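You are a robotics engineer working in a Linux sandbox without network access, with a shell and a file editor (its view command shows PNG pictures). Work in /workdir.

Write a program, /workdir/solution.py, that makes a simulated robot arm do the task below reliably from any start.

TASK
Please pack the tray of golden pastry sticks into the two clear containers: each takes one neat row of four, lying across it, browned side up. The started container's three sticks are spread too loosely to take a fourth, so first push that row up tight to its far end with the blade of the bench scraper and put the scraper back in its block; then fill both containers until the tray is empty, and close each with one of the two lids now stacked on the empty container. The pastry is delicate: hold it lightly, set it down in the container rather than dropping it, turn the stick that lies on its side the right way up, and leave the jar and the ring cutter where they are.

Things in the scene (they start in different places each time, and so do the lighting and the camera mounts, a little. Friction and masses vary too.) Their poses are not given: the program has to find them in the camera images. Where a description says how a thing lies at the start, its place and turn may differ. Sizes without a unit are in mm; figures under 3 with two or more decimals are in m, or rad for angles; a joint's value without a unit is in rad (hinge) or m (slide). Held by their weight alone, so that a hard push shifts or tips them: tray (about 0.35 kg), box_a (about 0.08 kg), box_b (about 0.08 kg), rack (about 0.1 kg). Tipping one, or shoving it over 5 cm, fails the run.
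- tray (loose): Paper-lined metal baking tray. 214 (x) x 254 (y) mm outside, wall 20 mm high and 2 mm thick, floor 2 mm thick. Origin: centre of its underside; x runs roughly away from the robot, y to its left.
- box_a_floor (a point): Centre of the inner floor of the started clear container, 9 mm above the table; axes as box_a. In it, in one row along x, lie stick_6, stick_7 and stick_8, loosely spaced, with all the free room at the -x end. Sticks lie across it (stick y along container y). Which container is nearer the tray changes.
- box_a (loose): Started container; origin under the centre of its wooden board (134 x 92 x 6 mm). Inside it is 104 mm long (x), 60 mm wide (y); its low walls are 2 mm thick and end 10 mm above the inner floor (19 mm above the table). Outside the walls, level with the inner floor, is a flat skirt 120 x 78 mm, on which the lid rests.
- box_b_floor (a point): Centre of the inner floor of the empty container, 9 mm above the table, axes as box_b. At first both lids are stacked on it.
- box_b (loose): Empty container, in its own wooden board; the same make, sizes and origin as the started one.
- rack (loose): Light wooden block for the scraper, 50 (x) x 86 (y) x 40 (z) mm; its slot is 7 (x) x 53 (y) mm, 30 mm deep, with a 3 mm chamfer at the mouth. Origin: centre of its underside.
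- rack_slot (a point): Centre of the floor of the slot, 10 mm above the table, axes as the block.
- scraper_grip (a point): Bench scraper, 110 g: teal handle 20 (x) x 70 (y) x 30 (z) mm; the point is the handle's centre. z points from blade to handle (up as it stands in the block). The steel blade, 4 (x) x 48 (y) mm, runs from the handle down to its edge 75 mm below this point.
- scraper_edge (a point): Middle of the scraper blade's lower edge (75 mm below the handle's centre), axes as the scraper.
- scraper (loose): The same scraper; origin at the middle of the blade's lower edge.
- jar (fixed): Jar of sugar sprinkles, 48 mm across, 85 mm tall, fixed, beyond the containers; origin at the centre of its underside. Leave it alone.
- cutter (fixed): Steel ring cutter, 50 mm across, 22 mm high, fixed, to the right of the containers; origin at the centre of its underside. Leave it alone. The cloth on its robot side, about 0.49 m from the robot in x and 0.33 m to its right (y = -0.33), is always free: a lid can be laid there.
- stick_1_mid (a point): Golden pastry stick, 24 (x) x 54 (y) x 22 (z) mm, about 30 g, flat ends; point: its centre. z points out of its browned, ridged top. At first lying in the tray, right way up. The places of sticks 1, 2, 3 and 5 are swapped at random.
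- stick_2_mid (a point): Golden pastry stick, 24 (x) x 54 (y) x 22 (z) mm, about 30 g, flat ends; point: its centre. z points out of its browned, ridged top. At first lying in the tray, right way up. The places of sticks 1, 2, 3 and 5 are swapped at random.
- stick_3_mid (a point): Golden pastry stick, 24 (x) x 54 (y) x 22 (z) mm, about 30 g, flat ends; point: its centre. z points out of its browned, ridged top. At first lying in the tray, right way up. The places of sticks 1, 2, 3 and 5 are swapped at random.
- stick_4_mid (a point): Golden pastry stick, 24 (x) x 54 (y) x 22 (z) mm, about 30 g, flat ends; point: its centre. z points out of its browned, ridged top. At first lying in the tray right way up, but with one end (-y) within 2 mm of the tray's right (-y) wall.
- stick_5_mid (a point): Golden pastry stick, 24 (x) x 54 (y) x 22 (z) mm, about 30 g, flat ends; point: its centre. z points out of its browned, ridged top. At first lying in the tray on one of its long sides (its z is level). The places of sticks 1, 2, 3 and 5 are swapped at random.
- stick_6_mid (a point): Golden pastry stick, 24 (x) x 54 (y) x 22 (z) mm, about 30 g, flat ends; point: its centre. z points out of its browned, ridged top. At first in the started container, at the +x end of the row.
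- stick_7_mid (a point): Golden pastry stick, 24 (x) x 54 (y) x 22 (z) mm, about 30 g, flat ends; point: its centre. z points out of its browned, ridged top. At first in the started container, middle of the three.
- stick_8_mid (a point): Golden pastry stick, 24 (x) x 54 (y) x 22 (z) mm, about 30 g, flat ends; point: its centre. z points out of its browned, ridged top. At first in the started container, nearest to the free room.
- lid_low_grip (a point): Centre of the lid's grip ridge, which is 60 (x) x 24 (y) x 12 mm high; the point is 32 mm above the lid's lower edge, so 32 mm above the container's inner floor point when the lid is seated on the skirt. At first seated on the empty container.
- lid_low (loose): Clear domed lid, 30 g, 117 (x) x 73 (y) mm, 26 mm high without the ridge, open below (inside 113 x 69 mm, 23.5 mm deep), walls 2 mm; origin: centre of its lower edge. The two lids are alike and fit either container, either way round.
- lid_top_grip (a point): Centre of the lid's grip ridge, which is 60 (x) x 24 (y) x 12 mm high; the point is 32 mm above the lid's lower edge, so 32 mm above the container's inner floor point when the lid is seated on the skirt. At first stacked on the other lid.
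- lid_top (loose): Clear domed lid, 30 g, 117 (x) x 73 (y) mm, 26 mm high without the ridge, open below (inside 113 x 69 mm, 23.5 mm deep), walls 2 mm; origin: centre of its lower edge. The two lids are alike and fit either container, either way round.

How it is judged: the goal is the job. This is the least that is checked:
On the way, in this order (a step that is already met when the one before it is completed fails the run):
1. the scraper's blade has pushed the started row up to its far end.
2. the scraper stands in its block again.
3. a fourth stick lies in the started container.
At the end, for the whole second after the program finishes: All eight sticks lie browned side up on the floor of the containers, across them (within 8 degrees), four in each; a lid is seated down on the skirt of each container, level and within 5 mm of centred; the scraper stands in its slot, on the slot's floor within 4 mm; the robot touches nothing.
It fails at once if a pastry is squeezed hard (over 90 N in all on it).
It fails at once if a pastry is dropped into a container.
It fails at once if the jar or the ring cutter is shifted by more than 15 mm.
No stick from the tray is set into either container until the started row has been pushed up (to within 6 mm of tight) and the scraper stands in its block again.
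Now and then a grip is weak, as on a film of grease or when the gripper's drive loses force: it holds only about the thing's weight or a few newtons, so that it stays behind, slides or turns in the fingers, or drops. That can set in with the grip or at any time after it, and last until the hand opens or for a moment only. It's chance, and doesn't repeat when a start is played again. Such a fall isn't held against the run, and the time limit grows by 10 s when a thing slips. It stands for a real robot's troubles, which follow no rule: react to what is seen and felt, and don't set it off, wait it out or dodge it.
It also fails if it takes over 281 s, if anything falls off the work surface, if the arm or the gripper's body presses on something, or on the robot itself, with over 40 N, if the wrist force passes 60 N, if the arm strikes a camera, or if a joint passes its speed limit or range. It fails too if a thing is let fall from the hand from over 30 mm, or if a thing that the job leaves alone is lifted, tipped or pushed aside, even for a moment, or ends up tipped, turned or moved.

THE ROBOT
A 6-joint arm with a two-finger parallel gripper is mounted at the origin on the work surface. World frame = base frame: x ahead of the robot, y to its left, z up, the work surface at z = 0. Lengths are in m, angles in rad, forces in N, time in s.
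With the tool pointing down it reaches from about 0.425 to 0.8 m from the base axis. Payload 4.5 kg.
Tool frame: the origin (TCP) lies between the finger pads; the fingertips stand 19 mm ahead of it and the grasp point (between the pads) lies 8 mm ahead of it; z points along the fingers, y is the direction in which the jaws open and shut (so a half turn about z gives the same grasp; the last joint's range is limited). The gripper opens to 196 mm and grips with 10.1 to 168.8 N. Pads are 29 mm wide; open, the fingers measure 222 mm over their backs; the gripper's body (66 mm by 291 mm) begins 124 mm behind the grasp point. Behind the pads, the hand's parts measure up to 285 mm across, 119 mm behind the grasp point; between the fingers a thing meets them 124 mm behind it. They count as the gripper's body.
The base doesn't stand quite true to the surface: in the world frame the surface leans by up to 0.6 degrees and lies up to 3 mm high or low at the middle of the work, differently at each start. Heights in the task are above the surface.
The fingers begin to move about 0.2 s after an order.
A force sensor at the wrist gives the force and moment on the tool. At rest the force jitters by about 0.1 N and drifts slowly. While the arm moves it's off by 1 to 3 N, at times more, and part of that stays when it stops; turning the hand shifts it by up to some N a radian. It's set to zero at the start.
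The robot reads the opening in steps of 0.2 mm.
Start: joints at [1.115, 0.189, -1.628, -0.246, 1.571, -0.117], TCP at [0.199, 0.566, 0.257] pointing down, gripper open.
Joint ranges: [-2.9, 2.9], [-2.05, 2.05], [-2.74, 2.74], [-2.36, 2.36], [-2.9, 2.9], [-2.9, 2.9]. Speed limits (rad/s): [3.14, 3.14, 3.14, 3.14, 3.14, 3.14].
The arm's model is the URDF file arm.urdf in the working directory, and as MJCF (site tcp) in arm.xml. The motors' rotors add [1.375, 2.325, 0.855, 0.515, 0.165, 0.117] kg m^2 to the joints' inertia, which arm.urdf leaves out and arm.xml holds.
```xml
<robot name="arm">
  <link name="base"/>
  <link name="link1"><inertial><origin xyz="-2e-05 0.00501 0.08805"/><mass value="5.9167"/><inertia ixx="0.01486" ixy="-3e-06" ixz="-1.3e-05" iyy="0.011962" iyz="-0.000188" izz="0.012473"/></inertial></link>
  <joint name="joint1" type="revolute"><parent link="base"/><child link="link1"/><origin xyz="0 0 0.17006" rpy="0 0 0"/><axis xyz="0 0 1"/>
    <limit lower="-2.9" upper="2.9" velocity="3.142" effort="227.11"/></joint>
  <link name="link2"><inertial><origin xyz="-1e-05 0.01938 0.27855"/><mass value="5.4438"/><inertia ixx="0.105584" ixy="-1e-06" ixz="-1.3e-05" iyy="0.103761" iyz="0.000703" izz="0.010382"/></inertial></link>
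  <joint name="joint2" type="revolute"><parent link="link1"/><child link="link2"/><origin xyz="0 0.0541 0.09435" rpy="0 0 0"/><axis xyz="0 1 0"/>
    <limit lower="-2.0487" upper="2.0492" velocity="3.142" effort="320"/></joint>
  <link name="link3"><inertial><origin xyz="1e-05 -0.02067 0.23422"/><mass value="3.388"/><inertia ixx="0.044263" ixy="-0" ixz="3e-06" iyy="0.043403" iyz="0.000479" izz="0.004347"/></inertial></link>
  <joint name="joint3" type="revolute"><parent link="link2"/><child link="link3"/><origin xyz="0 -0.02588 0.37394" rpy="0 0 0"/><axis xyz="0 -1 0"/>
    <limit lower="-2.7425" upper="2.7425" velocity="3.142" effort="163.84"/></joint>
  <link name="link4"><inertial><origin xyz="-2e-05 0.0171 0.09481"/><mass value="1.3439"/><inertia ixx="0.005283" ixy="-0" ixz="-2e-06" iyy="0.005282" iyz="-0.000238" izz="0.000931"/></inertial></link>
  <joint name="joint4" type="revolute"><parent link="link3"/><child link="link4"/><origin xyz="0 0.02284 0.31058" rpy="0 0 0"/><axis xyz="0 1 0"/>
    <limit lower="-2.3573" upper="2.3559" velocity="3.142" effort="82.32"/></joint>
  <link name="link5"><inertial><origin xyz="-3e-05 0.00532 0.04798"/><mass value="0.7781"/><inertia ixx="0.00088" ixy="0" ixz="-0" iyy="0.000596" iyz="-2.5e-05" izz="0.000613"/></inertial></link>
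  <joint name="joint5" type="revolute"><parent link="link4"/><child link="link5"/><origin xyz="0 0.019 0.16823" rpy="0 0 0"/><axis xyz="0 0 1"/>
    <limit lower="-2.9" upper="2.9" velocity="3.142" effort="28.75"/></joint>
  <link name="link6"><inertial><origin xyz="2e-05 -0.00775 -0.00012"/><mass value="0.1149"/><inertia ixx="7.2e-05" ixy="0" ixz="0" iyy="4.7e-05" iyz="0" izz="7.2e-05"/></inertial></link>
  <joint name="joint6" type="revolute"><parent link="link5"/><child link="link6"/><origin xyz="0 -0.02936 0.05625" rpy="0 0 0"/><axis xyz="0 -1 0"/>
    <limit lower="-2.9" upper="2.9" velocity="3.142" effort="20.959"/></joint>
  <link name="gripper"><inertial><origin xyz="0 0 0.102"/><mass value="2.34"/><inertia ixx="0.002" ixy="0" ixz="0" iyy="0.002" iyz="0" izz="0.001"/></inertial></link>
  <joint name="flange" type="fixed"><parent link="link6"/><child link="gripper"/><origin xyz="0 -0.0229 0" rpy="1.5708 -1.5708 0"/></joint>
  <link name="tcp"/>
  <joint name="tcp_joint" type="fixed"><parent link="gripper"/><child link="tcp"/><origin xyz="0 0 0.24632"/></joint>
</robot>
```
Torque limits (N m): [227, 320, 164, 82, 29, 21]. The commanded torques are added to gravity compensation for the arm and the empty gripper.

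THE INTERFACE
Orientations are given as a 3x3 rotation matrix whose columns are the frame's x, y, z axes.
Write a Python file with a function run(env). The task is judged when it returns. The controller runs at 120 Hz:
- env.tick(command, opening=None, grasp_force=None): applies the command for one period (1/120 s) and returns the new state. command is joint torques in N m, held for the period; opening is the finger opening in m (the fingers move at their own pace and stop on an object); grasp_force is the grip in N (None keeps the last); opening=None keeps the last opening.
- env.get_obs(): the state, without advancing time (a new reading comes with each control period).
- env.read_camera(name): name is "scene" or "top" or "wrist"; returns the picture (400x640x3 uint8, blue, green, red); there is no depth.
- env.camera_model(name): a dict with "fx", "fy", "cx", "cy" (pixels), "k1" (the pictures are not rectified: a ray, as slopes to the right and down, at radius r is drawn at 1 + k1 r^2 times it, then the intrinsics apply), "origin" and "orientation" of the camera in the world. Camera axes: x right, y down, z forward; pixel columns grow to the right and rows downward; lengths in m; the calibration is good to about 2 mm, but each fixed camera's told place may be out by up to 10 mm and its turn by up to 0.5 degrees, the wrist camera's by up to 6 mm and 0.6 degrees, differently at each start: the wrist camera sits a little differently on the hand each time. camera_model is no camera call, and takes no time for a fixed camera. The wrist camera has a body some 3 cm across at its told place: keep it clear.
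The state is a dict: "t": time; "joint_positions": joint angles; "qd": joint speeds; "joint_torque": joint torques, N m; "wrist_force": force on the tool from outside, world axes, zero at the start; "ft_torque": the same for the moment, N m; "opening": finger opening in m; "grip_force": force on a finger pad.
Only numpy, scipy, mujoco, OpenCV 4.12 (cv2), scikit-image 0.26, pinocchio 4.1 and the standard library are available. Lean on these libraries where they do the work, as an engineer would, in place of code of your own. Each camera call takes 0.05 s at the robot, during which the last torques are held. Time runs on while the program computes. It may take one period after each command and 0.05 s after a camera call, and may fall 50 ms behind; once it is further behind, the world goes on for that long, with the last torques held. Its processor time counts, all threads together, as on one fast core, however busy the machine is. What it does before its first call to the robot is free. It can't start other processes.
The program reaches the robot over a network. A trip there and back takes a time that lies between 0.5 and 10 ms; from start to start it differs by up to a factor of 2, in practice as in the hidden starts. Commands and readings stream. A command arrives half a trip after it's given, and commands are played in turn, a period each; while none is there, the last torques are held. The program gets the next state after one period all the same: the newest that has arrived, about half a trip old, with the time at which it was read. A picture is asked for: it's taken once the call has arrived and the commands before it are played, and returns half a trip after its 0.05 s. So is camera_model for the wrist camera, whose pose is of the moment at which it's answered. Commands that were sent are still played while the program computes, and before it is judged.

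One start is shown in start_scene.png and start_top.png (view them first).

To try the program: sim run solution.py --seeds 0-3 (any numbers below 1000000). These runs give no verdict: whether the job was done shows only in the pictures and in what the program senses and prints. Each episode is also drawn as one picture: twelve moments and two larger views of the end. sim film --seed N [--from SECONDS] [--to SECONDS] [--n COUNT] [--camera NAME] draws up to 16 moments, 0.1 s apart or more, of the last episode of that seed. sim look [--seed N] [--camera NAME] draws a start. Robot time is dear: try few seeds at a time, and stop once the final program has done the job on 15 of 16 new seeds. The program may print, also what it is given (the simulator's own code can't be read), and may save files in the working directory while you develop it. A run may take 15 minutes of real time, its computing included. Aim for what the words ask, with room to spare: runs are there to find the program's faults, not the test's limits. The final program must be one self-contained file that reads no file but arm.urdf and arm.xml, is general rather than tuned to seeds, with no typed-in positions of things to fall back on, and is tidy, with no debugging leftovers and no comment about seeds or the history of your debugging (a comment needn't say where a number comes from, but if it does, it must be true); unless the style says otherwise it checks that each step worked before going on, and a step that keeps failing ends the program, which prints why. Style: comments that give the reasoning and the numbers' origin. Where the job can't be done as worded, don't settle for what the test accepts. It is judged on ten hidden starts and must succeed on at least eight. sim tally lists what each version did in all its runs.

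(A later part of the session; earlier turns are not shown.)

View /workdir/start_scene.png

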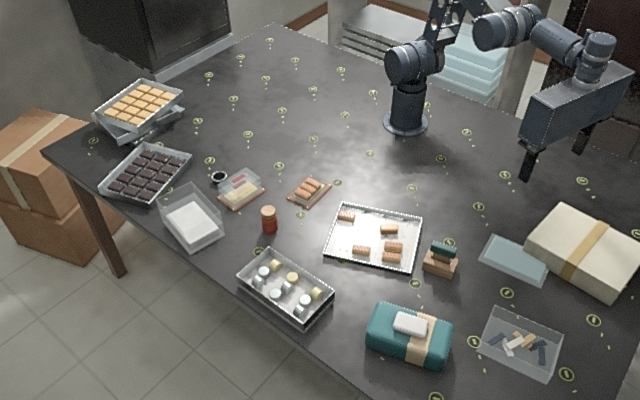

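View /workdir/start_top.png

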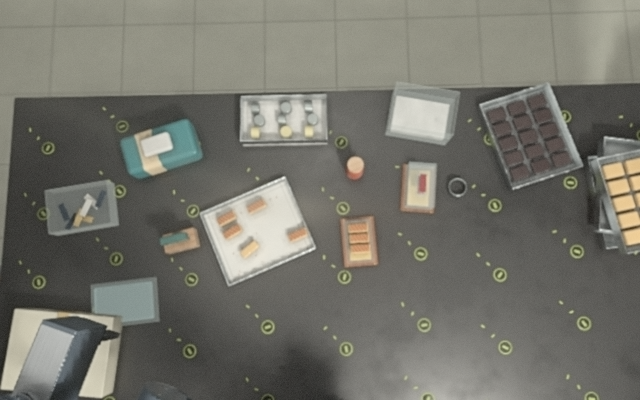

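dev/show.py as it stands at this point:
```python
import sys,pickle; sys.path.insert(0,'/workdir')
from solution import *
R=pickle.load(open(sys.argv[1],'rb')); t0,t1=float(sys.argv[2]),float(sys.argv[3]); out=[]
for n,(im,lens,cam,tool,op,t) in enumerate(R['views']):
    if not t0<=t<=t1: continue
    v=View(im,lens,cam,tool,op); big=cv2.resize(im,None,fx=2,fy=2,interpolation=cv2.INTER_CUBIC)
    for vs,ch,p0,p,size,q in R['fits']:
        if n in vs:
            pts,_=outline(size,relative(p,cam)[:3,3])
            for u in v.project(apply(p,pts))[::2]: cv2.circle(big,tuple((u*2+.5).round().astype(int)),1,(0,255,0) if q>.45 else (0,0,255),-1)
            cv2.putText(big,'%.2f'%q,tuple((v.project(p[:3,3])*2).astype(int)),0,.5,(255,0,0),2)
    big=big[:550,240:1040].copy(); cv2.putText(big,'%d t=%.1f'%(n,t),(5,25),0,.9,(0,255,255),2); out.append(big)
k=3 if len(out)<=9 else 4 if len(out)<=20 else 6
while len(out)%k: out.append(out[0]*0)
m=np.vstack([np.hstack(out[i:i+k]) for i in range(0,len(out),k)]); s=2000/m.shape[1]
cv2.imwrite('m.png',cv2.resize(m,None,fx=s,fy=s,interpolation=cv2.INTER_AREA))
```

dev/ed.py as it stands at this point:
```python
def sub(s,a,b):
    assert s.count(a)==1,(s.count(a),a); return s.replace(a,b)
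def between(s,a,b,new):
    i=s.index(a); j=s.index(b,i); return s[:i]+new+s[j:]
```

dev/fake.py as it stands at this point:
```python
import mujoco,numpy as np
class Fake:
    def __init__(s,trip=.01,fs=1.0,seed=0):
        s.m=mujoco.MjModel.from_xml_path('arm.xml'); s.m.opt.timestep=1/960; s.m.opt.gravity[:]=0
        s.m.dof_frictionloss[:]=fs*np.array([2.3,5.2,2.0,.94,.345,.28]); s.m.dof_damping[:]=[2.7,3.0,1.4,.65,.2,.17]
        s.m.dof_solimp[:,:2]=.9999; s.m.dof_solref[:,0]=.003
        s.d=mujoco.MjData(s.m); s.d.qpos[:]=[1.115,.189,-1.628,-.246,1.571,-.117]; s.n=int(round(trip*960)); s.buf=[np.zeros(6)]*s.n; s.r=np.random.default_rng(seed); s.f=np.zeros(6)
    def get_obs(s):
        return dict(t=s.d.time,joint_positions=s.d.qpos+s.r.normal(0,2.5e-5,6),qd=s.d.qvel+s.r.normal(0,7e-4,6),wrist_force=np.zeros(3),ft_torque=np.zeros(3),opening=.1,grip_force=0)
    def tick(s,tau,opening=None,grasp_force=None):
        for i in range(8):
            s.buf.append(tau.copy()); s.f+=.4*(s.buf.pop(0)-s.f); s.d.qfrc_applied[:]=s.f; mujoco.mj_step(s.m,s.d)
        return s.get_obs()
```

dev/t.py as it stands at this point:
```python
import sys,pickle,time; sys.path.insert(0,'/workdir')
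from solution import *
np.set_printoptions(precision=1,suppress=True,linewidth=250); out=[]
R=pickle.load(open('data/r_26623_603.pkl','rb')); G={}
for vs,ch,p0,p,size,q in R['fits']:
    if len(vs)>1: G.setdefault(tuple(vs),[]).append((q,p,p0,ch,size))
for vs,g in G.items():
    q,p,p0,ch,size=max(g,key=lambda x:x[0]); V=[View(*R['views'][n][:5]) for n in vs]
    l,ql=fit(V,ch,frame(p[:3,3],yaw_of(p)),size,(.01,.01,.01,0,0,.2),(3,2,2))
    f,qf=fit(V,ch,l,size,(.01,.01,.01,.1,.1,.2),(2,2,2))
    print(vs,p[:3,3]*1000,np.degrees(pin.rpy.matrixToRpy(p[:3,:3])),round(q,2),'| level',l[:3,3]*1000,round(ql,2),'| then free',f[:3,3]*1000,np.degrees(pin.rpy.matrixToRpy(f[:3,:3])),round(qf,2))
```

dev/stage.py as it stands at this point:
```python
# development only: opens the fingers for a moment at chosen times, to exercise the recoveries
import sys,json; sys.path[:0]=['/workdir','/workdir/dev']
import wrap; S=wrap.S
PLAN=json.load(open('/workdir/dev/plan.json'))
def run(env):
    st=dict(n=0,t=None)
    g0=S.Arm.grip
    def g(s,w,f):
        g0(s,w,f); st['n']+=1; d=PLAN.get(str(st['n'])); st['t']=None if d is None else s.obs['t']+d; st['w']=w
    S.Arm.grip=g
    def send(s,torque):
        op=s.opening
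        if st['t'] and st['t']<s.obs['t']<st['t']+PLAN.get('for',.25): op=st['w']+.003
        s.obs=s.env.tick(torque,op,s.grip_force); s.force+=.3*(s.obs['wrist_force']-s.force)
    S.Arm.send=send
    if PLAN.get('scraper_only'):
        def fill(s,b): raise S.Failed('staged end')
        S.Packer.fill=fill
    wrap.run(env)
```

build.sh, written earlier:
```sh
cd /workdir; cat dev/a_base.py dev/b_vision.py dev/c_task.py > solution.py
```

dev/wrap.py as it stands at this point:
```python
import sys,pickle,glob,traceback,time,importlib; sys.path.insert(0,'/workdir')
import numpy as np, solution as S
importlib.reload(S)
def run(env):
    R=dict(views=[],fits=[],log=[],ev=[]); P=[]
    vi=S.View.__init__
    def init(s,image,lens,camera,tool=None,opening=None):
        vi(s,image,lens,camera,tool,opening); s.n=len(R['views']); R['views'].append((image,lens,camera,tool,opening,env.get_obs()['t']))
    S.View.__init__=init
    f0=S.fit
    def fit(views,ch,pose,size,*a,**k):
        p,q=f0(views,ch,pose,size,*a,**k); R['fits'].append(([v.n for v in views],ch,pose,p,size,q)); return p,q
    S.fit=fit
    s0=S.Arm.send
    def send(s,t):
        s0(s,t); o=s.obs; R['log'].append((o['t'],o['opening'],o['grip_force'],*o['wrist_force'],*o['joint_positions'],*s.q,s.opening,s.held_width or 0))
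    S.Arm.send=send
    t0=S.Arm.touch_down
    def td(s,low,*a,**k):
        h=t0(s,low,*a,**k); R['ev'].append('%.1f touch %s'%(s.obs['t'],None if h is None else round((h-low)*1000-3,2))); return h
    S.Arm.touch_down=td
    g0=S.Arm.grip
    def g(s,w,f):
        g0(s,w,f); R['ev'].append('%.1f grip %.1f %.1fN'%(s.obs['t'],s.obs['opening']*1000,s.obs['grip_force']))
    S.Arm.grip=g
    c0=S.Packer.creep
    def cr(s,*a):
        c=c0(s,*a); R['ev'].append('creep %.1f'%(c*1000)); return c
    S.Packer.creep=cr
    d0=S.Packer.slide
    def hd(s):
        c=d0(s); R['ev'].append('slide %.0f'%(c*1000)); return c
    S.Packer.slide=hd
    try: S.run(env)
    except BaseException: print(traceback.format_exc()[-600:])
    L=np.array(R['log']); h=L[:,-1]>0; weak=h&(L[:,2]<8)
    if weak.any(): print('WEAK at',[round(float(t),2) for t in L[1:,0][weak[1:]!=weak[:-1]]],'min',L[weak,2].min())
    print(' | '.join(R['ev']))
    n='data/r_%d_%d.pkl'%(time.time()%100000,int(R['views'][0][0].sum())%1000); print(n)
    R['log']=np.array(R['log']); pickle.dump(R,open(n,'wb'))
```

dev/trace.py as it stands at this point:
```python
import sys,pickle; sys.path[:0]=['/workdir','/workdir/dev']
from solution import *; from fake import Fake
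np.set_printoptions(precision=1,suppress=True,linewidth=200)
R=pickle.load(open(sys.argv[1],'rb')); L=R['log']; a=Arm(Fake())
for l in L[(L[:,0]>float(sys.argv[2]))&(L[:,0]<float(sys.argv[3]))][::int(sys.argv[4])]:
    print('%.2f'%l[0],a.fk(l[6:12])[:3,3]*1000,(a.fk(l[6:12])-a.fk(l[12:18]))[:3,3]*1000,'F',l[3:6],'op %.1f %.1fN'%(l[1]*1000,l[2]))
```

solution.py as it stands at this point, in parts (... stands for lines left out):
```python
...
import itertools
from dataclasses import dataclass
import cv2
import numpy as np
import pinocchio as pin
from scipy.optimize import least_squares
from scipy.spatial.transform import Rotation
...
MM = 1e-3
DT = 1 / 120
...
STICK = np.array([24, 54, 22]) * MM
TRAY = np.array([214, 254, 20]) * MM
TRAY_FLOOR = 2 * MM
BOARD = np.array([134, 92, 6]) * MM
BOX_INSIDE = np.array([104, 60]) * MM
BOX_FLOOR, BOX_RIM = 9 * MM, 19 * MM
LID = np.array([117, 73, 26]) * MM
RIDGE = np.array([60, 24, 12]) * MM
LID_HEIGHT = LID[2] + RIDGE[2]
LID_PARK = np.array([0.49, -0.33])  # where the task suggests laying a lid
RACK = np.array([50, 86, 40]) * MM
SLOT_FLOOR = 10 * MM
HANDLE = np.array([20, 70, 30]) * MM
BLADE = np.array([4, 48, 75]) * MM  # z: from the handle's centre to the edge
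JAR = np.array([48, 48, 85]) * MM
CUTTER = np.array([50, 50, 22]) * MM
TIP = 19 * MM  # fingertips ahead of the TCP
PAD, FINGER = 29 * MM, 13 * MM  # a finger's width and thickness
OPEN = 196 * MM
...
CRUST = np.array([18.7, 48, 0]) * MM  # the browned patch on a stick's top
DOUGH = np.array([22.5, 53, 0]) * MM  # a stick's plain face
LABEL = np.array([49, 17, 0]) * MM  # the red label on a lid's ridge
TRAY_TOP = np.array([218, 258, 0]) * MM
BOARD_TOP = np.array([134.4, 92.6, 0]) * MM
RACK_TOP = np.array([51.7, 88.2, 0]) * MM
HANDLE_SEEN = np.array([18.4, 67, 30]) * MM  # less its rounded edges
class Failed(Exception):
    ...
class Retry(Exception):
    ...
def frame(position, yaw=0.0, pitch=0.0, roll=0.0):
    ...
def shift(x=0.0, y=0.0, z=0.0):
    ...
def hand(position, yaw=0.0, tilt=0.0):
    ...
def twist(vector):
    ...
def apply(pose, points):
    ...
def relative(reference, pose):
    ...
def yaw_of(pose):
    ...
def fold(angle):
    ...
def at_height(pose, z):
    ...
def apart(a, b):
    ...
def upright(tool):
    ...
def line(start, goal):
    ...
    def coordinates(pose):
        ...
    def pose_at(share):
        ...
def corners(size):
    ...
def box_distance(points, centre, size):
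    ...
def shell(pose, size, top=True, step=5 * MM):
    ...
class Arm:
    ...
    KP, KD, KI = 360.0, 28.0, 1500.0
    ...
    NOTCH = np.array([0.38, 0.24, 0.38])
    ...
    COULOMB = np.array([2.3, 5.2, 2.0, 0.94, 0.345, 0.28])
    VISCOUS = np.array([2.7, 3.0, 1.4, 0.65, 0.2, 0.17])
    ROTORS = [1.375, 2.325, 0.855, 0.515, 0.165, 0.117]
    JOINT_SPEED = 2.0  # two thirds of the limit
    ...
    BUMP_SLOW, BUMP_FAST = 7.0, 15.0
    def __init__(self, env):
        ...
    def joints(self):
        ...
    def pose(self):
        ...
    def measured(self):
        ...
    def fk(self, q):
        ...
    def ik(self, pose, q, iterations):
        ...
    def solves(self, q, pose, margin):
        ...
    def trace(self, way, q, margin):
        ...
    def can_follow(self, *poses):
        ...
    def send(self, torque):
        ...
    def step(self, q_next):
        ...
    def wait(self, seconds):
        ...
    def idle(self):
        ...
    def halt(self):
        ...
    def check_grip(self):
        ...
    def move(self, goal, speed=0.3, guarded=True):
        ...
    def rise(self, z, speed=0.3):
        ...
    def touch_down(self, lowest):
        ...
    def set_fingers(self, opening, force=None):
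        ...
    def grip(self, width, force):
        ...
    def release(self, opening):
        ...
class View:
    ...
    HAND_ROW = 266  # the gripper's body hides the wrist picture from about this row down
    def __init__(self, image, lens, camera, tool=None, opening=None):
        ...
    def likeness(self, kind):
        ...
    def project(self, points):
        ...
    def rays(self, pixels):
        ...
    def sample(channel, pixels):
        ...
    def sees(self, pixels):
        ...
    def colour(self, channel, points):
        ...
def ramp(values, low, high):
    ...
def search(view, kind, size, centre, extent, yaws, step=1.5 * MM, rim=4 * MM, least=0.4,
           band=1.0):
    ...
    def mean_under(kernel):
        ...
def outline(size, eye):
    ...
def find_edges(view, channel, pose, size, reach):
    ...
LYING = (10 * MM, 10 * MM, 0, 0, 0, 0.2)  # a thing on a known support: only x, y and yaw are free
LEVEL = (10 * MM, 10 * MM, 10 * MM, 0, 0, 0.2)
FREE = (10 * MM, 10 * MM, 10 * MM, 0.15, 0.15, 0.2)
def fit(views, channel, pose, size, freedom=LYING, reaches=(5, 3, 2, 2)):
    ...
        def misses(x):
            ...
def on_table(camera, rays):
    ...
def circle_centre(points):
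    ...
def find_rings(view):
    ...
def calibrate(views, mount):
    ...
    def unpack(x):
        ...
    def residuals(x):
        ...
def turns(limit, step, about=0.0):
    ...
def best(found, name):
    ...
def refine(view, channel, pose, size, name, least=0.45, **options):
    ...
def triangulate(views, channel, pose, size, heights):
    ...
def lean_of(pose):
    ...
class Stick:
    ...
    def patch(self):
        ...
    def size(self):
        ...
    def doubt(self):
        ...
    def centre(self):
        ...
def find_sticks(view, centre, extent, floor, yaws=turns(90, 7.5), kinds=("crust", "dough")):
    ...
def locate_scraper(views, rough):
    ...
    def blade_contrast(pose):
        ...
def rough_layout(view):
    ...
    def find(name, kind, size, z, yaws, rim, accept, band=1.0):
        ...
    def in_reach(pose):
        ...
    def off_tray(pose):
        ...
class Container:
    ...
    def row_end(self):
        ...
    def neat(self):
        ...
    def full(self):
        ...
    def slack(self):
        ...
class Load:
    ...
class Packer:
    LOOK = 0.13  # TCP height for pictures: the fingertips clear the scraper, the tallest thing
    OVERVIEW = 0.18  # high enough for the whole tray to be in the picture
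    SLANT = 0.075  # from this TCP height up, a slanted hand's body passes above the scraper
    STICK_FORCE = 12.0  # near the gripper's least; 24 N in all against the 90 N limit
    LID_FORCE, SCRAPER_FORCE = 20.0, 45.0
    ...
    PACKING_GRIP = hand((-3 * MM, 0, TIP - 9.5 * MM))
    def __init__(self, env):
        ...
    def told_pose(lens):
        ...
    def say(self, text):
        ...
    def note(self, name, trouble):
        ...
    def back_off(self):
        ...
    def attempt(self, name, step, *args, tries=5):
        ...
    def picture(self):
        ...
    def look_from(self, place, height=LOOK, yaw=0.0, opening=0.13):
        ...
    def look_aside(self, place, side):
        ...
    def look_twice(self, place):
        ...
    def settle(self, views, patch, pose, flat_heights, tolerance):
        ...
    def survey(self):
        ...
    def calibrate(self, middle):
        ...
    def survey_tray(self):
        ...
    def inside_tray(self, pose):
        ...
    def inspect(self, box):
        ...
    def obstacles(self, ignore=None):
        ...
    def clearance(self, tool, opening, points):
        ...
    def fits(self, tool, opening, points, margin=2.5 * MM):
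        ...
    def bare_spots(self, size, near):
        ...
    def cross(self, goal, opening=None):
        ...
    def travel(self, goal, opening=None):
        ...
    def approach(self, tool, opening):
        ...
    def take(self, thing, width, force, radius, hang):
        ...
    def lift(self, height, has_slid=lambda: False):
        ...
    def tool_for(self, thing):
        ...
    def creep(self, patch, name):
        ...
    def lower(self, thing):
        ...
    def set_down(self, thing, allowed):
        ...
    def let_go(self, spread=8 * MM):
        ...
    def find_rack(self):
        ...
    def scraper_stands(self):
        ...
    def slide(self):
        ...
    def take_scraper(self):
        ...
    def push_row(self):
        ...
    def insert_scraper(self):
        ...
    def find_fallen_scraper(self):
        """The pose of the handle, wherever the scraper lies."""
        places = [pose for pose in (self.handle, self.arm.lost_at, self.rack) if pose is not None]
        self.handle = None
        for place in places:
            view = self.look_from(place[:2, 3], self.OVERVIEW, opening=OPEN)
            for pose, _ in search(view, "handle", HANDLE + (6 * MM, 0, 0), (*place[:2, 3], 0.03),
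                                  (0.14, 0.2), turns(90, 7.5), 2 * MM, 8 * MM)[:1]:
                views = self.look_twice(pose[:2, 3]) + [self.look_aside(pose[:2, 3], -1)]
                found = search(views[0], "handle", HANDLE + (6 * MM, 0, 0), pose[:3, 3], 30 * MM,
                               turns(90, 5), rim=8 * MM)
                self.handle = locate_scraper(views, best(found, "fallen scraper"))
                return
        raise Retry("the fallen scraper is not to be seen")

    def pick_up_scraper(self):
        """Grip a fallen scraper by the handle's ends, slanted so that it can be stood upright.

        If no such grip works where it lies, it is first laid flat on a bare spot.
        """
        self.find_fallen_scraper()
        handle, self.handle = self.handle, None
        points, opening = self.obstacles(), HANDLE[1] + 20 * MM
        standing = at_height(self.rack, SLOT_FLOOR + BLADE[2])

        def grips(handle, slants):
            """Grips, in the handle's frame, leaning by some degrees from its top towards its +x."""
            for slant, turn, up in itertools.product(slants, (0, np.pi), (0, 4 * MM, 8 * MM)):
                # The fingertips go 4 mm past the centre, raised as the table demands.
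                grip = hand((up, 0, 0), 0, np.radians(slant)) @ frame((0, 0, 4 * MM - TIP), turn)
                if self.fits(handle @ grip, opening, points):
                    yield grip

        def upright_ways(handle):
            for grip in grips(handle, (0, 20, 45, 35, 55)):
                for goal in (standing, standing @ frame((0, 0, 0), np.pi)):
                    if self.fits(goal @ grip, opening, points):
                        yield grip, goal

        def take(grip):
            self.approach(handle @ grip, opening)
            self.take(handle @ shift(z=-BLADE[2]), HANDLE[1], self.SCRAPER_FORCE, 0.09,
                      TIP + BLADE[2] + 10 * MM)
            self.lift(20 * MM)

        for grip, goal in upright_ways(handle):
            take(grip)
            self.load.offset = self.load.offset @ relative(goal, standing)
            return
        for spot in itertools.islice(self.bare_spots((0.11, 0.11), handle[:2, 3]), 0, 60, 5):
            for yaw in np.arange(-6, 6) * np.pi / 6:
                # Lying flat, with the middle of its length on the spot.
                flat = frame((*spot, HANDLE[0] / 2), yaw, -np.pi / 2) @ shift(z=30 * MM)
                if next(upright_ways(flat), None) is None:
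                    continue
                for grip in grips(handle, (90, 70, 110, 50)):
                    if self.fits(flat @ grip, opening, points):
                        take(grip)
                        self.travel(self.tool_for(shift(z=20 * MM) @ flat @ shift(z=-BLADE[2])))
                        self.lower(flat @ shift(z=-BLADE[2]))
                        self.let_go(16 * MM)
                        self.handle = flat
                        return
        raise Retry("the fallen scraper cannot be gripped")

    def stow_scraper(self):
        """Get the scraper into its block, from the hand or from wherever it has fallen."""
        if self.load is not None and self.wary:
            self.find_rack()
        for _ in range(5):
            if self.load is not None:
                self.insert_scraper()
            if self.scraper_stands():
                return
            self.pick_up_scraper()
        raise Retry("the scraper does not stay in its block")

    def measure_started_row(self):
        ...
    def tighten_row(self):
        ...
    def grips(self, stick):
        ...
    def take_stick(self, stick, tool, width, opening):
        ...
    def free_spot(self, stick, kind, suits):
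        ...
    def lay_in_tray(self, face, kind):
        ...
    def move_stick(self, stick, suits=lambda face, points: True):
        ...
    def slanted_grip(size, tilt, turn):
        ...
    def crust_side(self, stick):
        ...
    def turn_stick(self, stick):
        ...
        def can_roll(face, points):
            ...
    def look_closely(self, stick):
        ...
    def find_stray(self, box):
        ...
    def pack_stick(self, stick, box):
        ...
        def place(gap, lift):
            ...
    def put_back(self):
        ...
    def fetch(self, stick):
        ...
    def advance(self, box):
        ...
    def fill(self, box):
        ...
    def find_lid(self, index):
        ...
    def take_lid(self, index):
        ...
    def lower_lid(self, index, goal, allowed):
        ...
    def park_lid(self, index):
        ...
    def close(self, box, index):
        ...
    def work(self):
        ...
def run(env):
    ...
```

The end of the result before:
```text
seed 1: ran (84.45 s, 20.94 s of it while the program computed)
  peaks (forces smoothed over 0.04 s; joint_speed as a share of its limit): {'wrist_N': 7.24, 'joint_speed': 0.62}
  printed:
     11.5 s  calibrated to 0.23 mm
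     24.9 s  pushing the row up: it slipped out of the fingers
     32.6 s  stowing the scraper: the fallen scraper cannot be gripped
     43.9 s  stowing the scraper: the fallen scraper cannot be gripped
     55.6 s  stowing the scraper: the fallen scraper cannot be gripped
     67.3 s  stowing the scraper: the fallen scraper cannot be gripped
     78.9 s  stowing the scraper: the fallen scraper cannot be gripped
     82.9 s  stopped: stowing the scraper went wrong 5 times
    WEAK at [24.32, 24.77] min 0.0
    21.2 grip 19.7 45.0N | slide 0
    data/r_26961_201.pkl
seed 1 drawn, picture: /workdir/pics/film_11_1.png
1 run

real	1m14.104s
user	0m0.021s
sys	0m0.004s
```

```bash
cd /workdir; python3 dev/show.py data/r_26961_201.pkl 25 38
```

View /workdir/m.png

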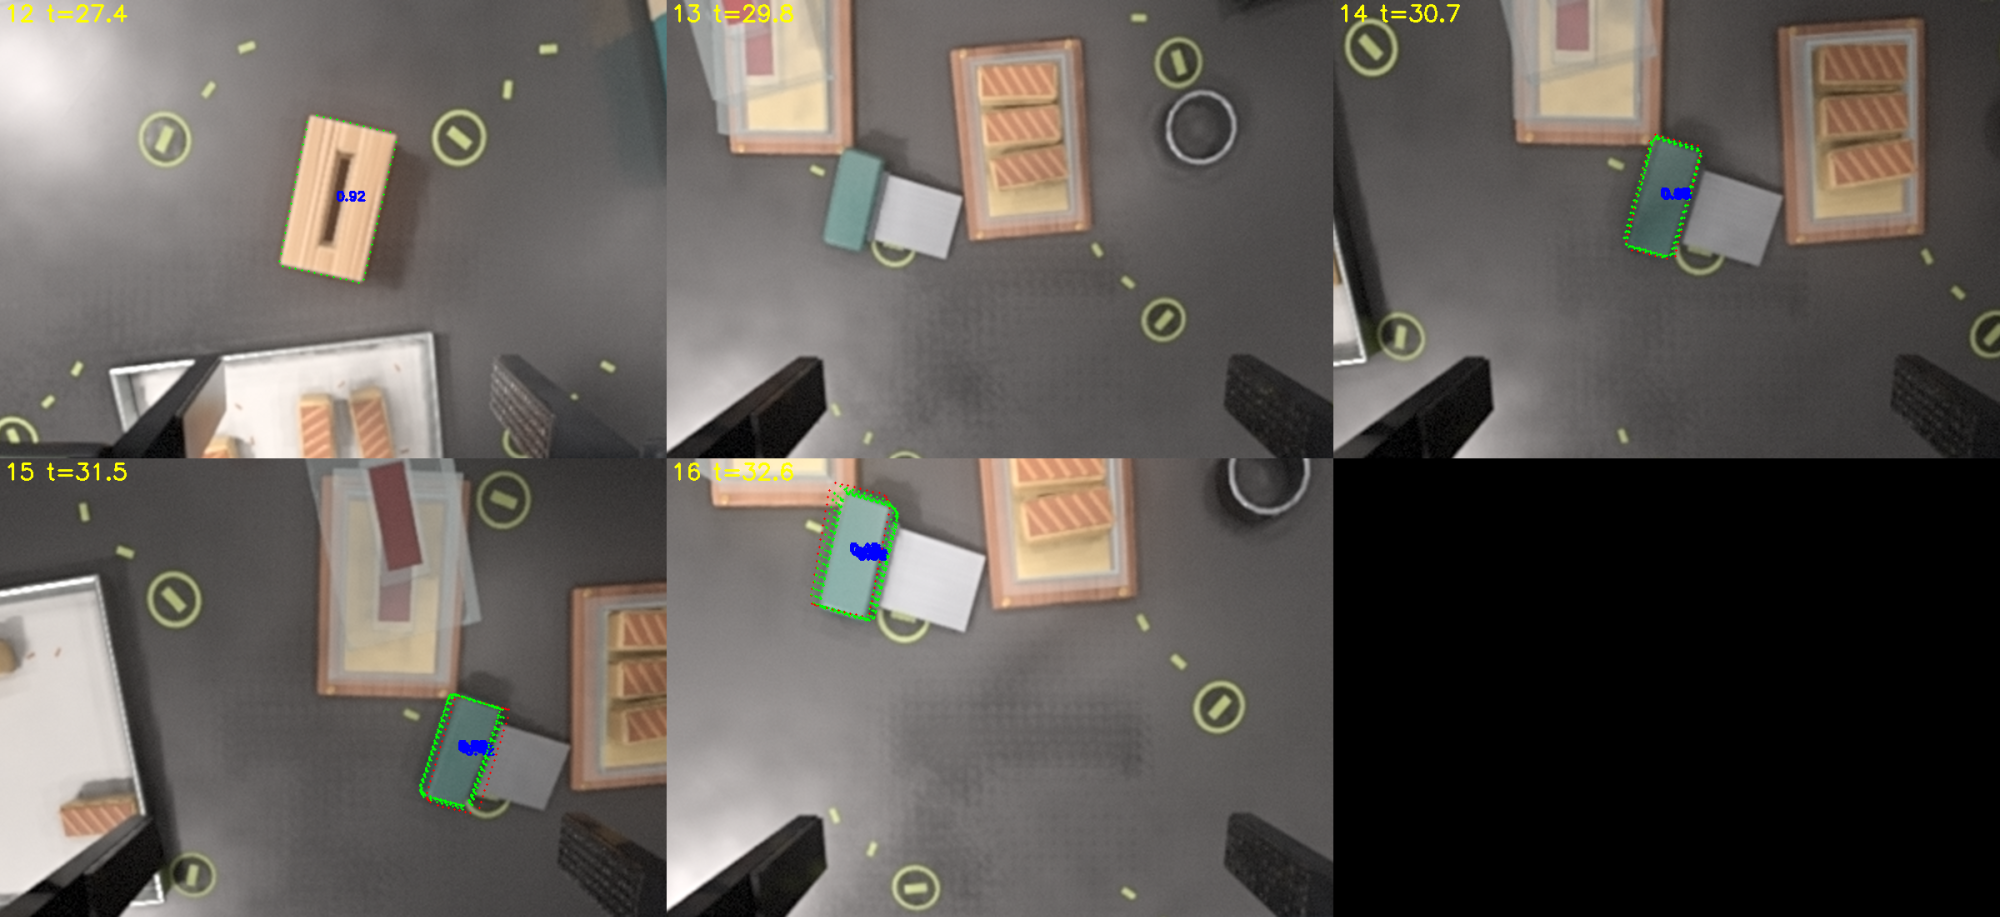

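```bash
cd /workdir; python3 - <<'EOF'
import sys; sys.path.insert(0,'dev')
from ed import *
c=open('dev/c_task.py').read()
c=between(c,"    def pick_up_scraper(","    def stow_scraper(",'''    def end_grips(self, handle, slants, points, shifts=(0,)):
        """Grips on the handle's ends that fit, in its frame, each with the opening to come in with.

        They lean by some degrees from its top towards its +x, and are shifted by some mm along its z.
        """
        for spread, along, slant, up, turn in itertools.product((18, 8), shifts, slants, (0, 4, 8),
                                                                (0, np.pi)):
            # The fingertips go 4 mm past the centre, and are raised as the ground demands.
            grip = (hand((up * MM, 0, along * MM), 0, np.radians(slant))
                    @ frame((0, 0, 4 * MM - TIP), turn))
            if self.fits(handle @ grip, HANDLE[1] + spread * MM, points, 2 * MM):
                yield grip, HANDLE[1] + spread * MM

    def righting_grip(self, handle, points):
        """A grip that also fits with the scraper standing in the block, either way round."""
        standing = at_height(self.rack, SLOT_FLOOR + BLADE[2])
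        for grip, opening in self.end_grips(handle, (0, 20, 45, 35, 55), points):
            for turn in (frame((0, 0, 0), 0), frame((0, 0, 0), np.pi)):
                if self.fits(standing @ turn @ grip, opening, points):
                    return grip, opening, turn
        return None

    def pick_up_scraper(self):
        """Grip a fallen scraper so that it can be stood up; failing that, lay it where it can."""
        handle = self.find_fallen_scraper()
        points = self.obstacles()
        self.handle = handle

        def take(grip, opening, turn):
            self.approach(handle @ grip, opening)
            self.take(handle @ turn @ shift(z=-BLADE[2]), HANDLE[1], self.SCRAPER_FORCE, 0.09,
                      TIP + BLADE[2] + 10 * MM)
            self.lift(20 * MM)
            self.handle = None

        way = self.righting_grip(handle, points)
        if way is not None:
            return take(*way)
        for grip, opening in itertools.islice(
                self.end_grips(handle, (90, 70, 110, 50), points, (0, -10, 10, -18, 18)), 4):
            for spot in itertools.islice(self.bare_spots((0.11, 0.11), handle[:2, 3]), 0, 40, 8):
                for yaw in np.arange(-4, 4) * np.pi / 4:
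                    # Lying flat, with the middle of its length on the spot.
                    flat = frame((*spot, HANDLE[0] / 2), yaw, -np.pi / 2) @ shift(z=30 * MM)
                    if self.fits(flat @ grip, opening, points) and self.righting_grip(flat, points):
                        take(grip, opening, np.eye(4))
                        self.travel(self.tool_for(shift(z=20 * MM) @ flat @ shift(z=-BLADE[2])))
                        self.lower(flat @ shift(z=-BLADE[2]))
                        self.handle = flat
                        return self.let_go(16 * MM)
        raise Retry("the fallen scraper cannot be gripped")

''')
c=sub(c,'''                self.handle = locate_scraper(views, best(found, "fallen scraper"))
                return
''','''                return locate_scraper(views, best(found, "fallen scraper"))
''')
open('dev/c_task.py','w').write(c)
w=open('dev/wrap.py').read()
w=sub(w,"    try: S.run",'''    n0=S.Packer.note; R['states']=[]
    def note(s,*a):
        import copy; R['states'].append(copy.deepcopy(({k:v for k,v in s.__dict__.items() if k not in('env','arm')},s.arm.base,s.arm.lost_at))); n0(s,*a)
    S.Packer.note=note
    try: S.run''')
open('dev/wrap.py','w').write(w)
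EOF
sh dev/build.sh; cat > dev/t.py <<'EOF'
import sys,pickle,time; sys.path[:0]=['/workdir','/workdir/dev']
from solution import *; from fake import Fake
np.set_printoptions(precision=3,suppress=True,linewidth=250)
R=pickle.load(open('data/r_26961_201.pkl','rb')); V=[View(*v[:5]) for v in R['views']]
for k in (14,19,24):
    rough=[f for f in R['fits'] if f[0]==[k,k+1,k+2]][0][2]; t=time.process_time()
    h=locate_scraper(V[k:k+3],rough); print(h[:3,3],h[:3,2],h[:3,1],time.process_time()-t)
P=Packer.__new__(Packer); P.arm=Arm(Fake()); P.mount=relative(V[9].tool,V[9].camera)
g=lambda s:[f[3] for f in R['fits'] if np.allclose(f[4],s)][0]
P.tray=g(TRAY_TOP); P.rack=at_height(g(RACK_TOP),.02); P.started=Container(at_height(g(BOARD_TOP),.009),[]); L=rough_layout(V[0]); P.empty=Container(at_height(L[2],.009),[]); P.lids=[L[2]@shift(z=-.026),L[2]]; P.jar=at_height(L[4],.042); P.cutter=L[5]; P.loose=[]; P.handle=None
print(P.rack[:2,3],P.empty.floor[:2,3])
P.find_fallen_scraper=lambda:h
def ap(t,o): print('approach',t[:3,3],t[:3,2],o,time.process_time()-t0); raise SystemExit
P.approach=ap; t0=time.process_time(); P.pick_up_scraper()
EOF
python3 dev/t.py
```

```text
[ 0.513 -0.185  0.013] [0.278 0.953 0.119] [ 0.96  -0.27  -0.073] 0.07250767399999991
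[ 0.513 -0.185  0.012] [0.279 0.954 0.106] [ 0.959 -0.273 -0.068] 0.06829553299999991
[ 0.513 -0.185  0.012] [0.286 0.954 0.091] [ 0.958 -0.282 -0.058] 0.06915562099999994
[0.531 0.38 ] [ 0.596 -0.132]
approach [ 0.513 -0.187  0.031] [-0.029  0.104 -0.994] 0.08800000000000001 0.06720716299999996
```

```bash
cd /workdir; echo '{"1":2.6,"for":0.4,"scraper_only":1}' > dev/plan.json; time sim run dev/stage.py --seeds 1-2
```

```text
seed 1: ran (59.85 s, 1.81 s of it while the program computed)
  peaks (forces smoothed over 0.04 s; joint_speed as a share of its limit): {'wrist_N': 27.79, 'joint_speed': 0.64}
  printed:
     11.5 s  calibrated to 0.21 mm
     24.6 s  pushing the row up: it slipped out of the fingers
     35.5 s  stowing the scraper: the fingers closed to 42.0 mm instead of 70
     57.1 s  stowing the scraper: the way to [0.541 0.293 0.13 ] is out of reach
     57.4 s  stowing the scraper: the way to [0.541 0.293 0.13 ] is out of reach
     57.7 s  stowing the scraper: the way to [0.541 0.293 0.13 ] is out of reach
     58.0 s  stowing the scraper: the way to [0.541 0.293 0.13 ] is out of reach
     58.3 s  stopped: stowing the scraper went wrong 5 times
    WEAK at [23.95, 24.41] min 0.0
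    21.1 grip 19.7 45.0N | slide 0 | 46.4 grip 69.5 45.0N | 55.3 touch -0.54
    data/r_27062_201.pkl
seed 2: ran (132.48 s, 2.89 s of it while the program computed)
  peaks (forces smoothed over 0.04 s; joint_speed as a share of its limit): {'wrist_N': 10.65, 'joint_speed': 0.64}
  printed:
     11.4 s  calibrated to 0.16 mm
     24.8 s  pushing the row up: it slipped out of the fingers
    131.0 s  the row is 0.1 mm from tight, the scraper stands in its block
    131.0 s  stopped: staged end
    WEAK at [24.13, 24.59] min 0.0
    21.3 grip 19.7 45.0N | slide 0 | 35.4 grip 69.9 44.8N | 40.8 touch 0.3 | 52.3 grip 69.7 45.0N | 58.1 touch -0.35 | 70.0 grip 69.7 44.9N | 75.7 touch -0.72 | 89.9 grip 69.5 45.0N | slide 0 | 99.0 touch 0.24 | 109.4 grip 19.7 45.0N | slide 0 | slide 7 | 116.3 touch 0.55 | slide 2 | 126.6 touch -0.08
    data/r_27112_791.pkl
seed 1 drawn, picture: /workdir/pics/film_13_1.png
seed 2 drawn, picture: /workdir/pics/film_13_2.png
2 run

real	1m42.585s
user	0m0.015s
sys	0m0.018s
```

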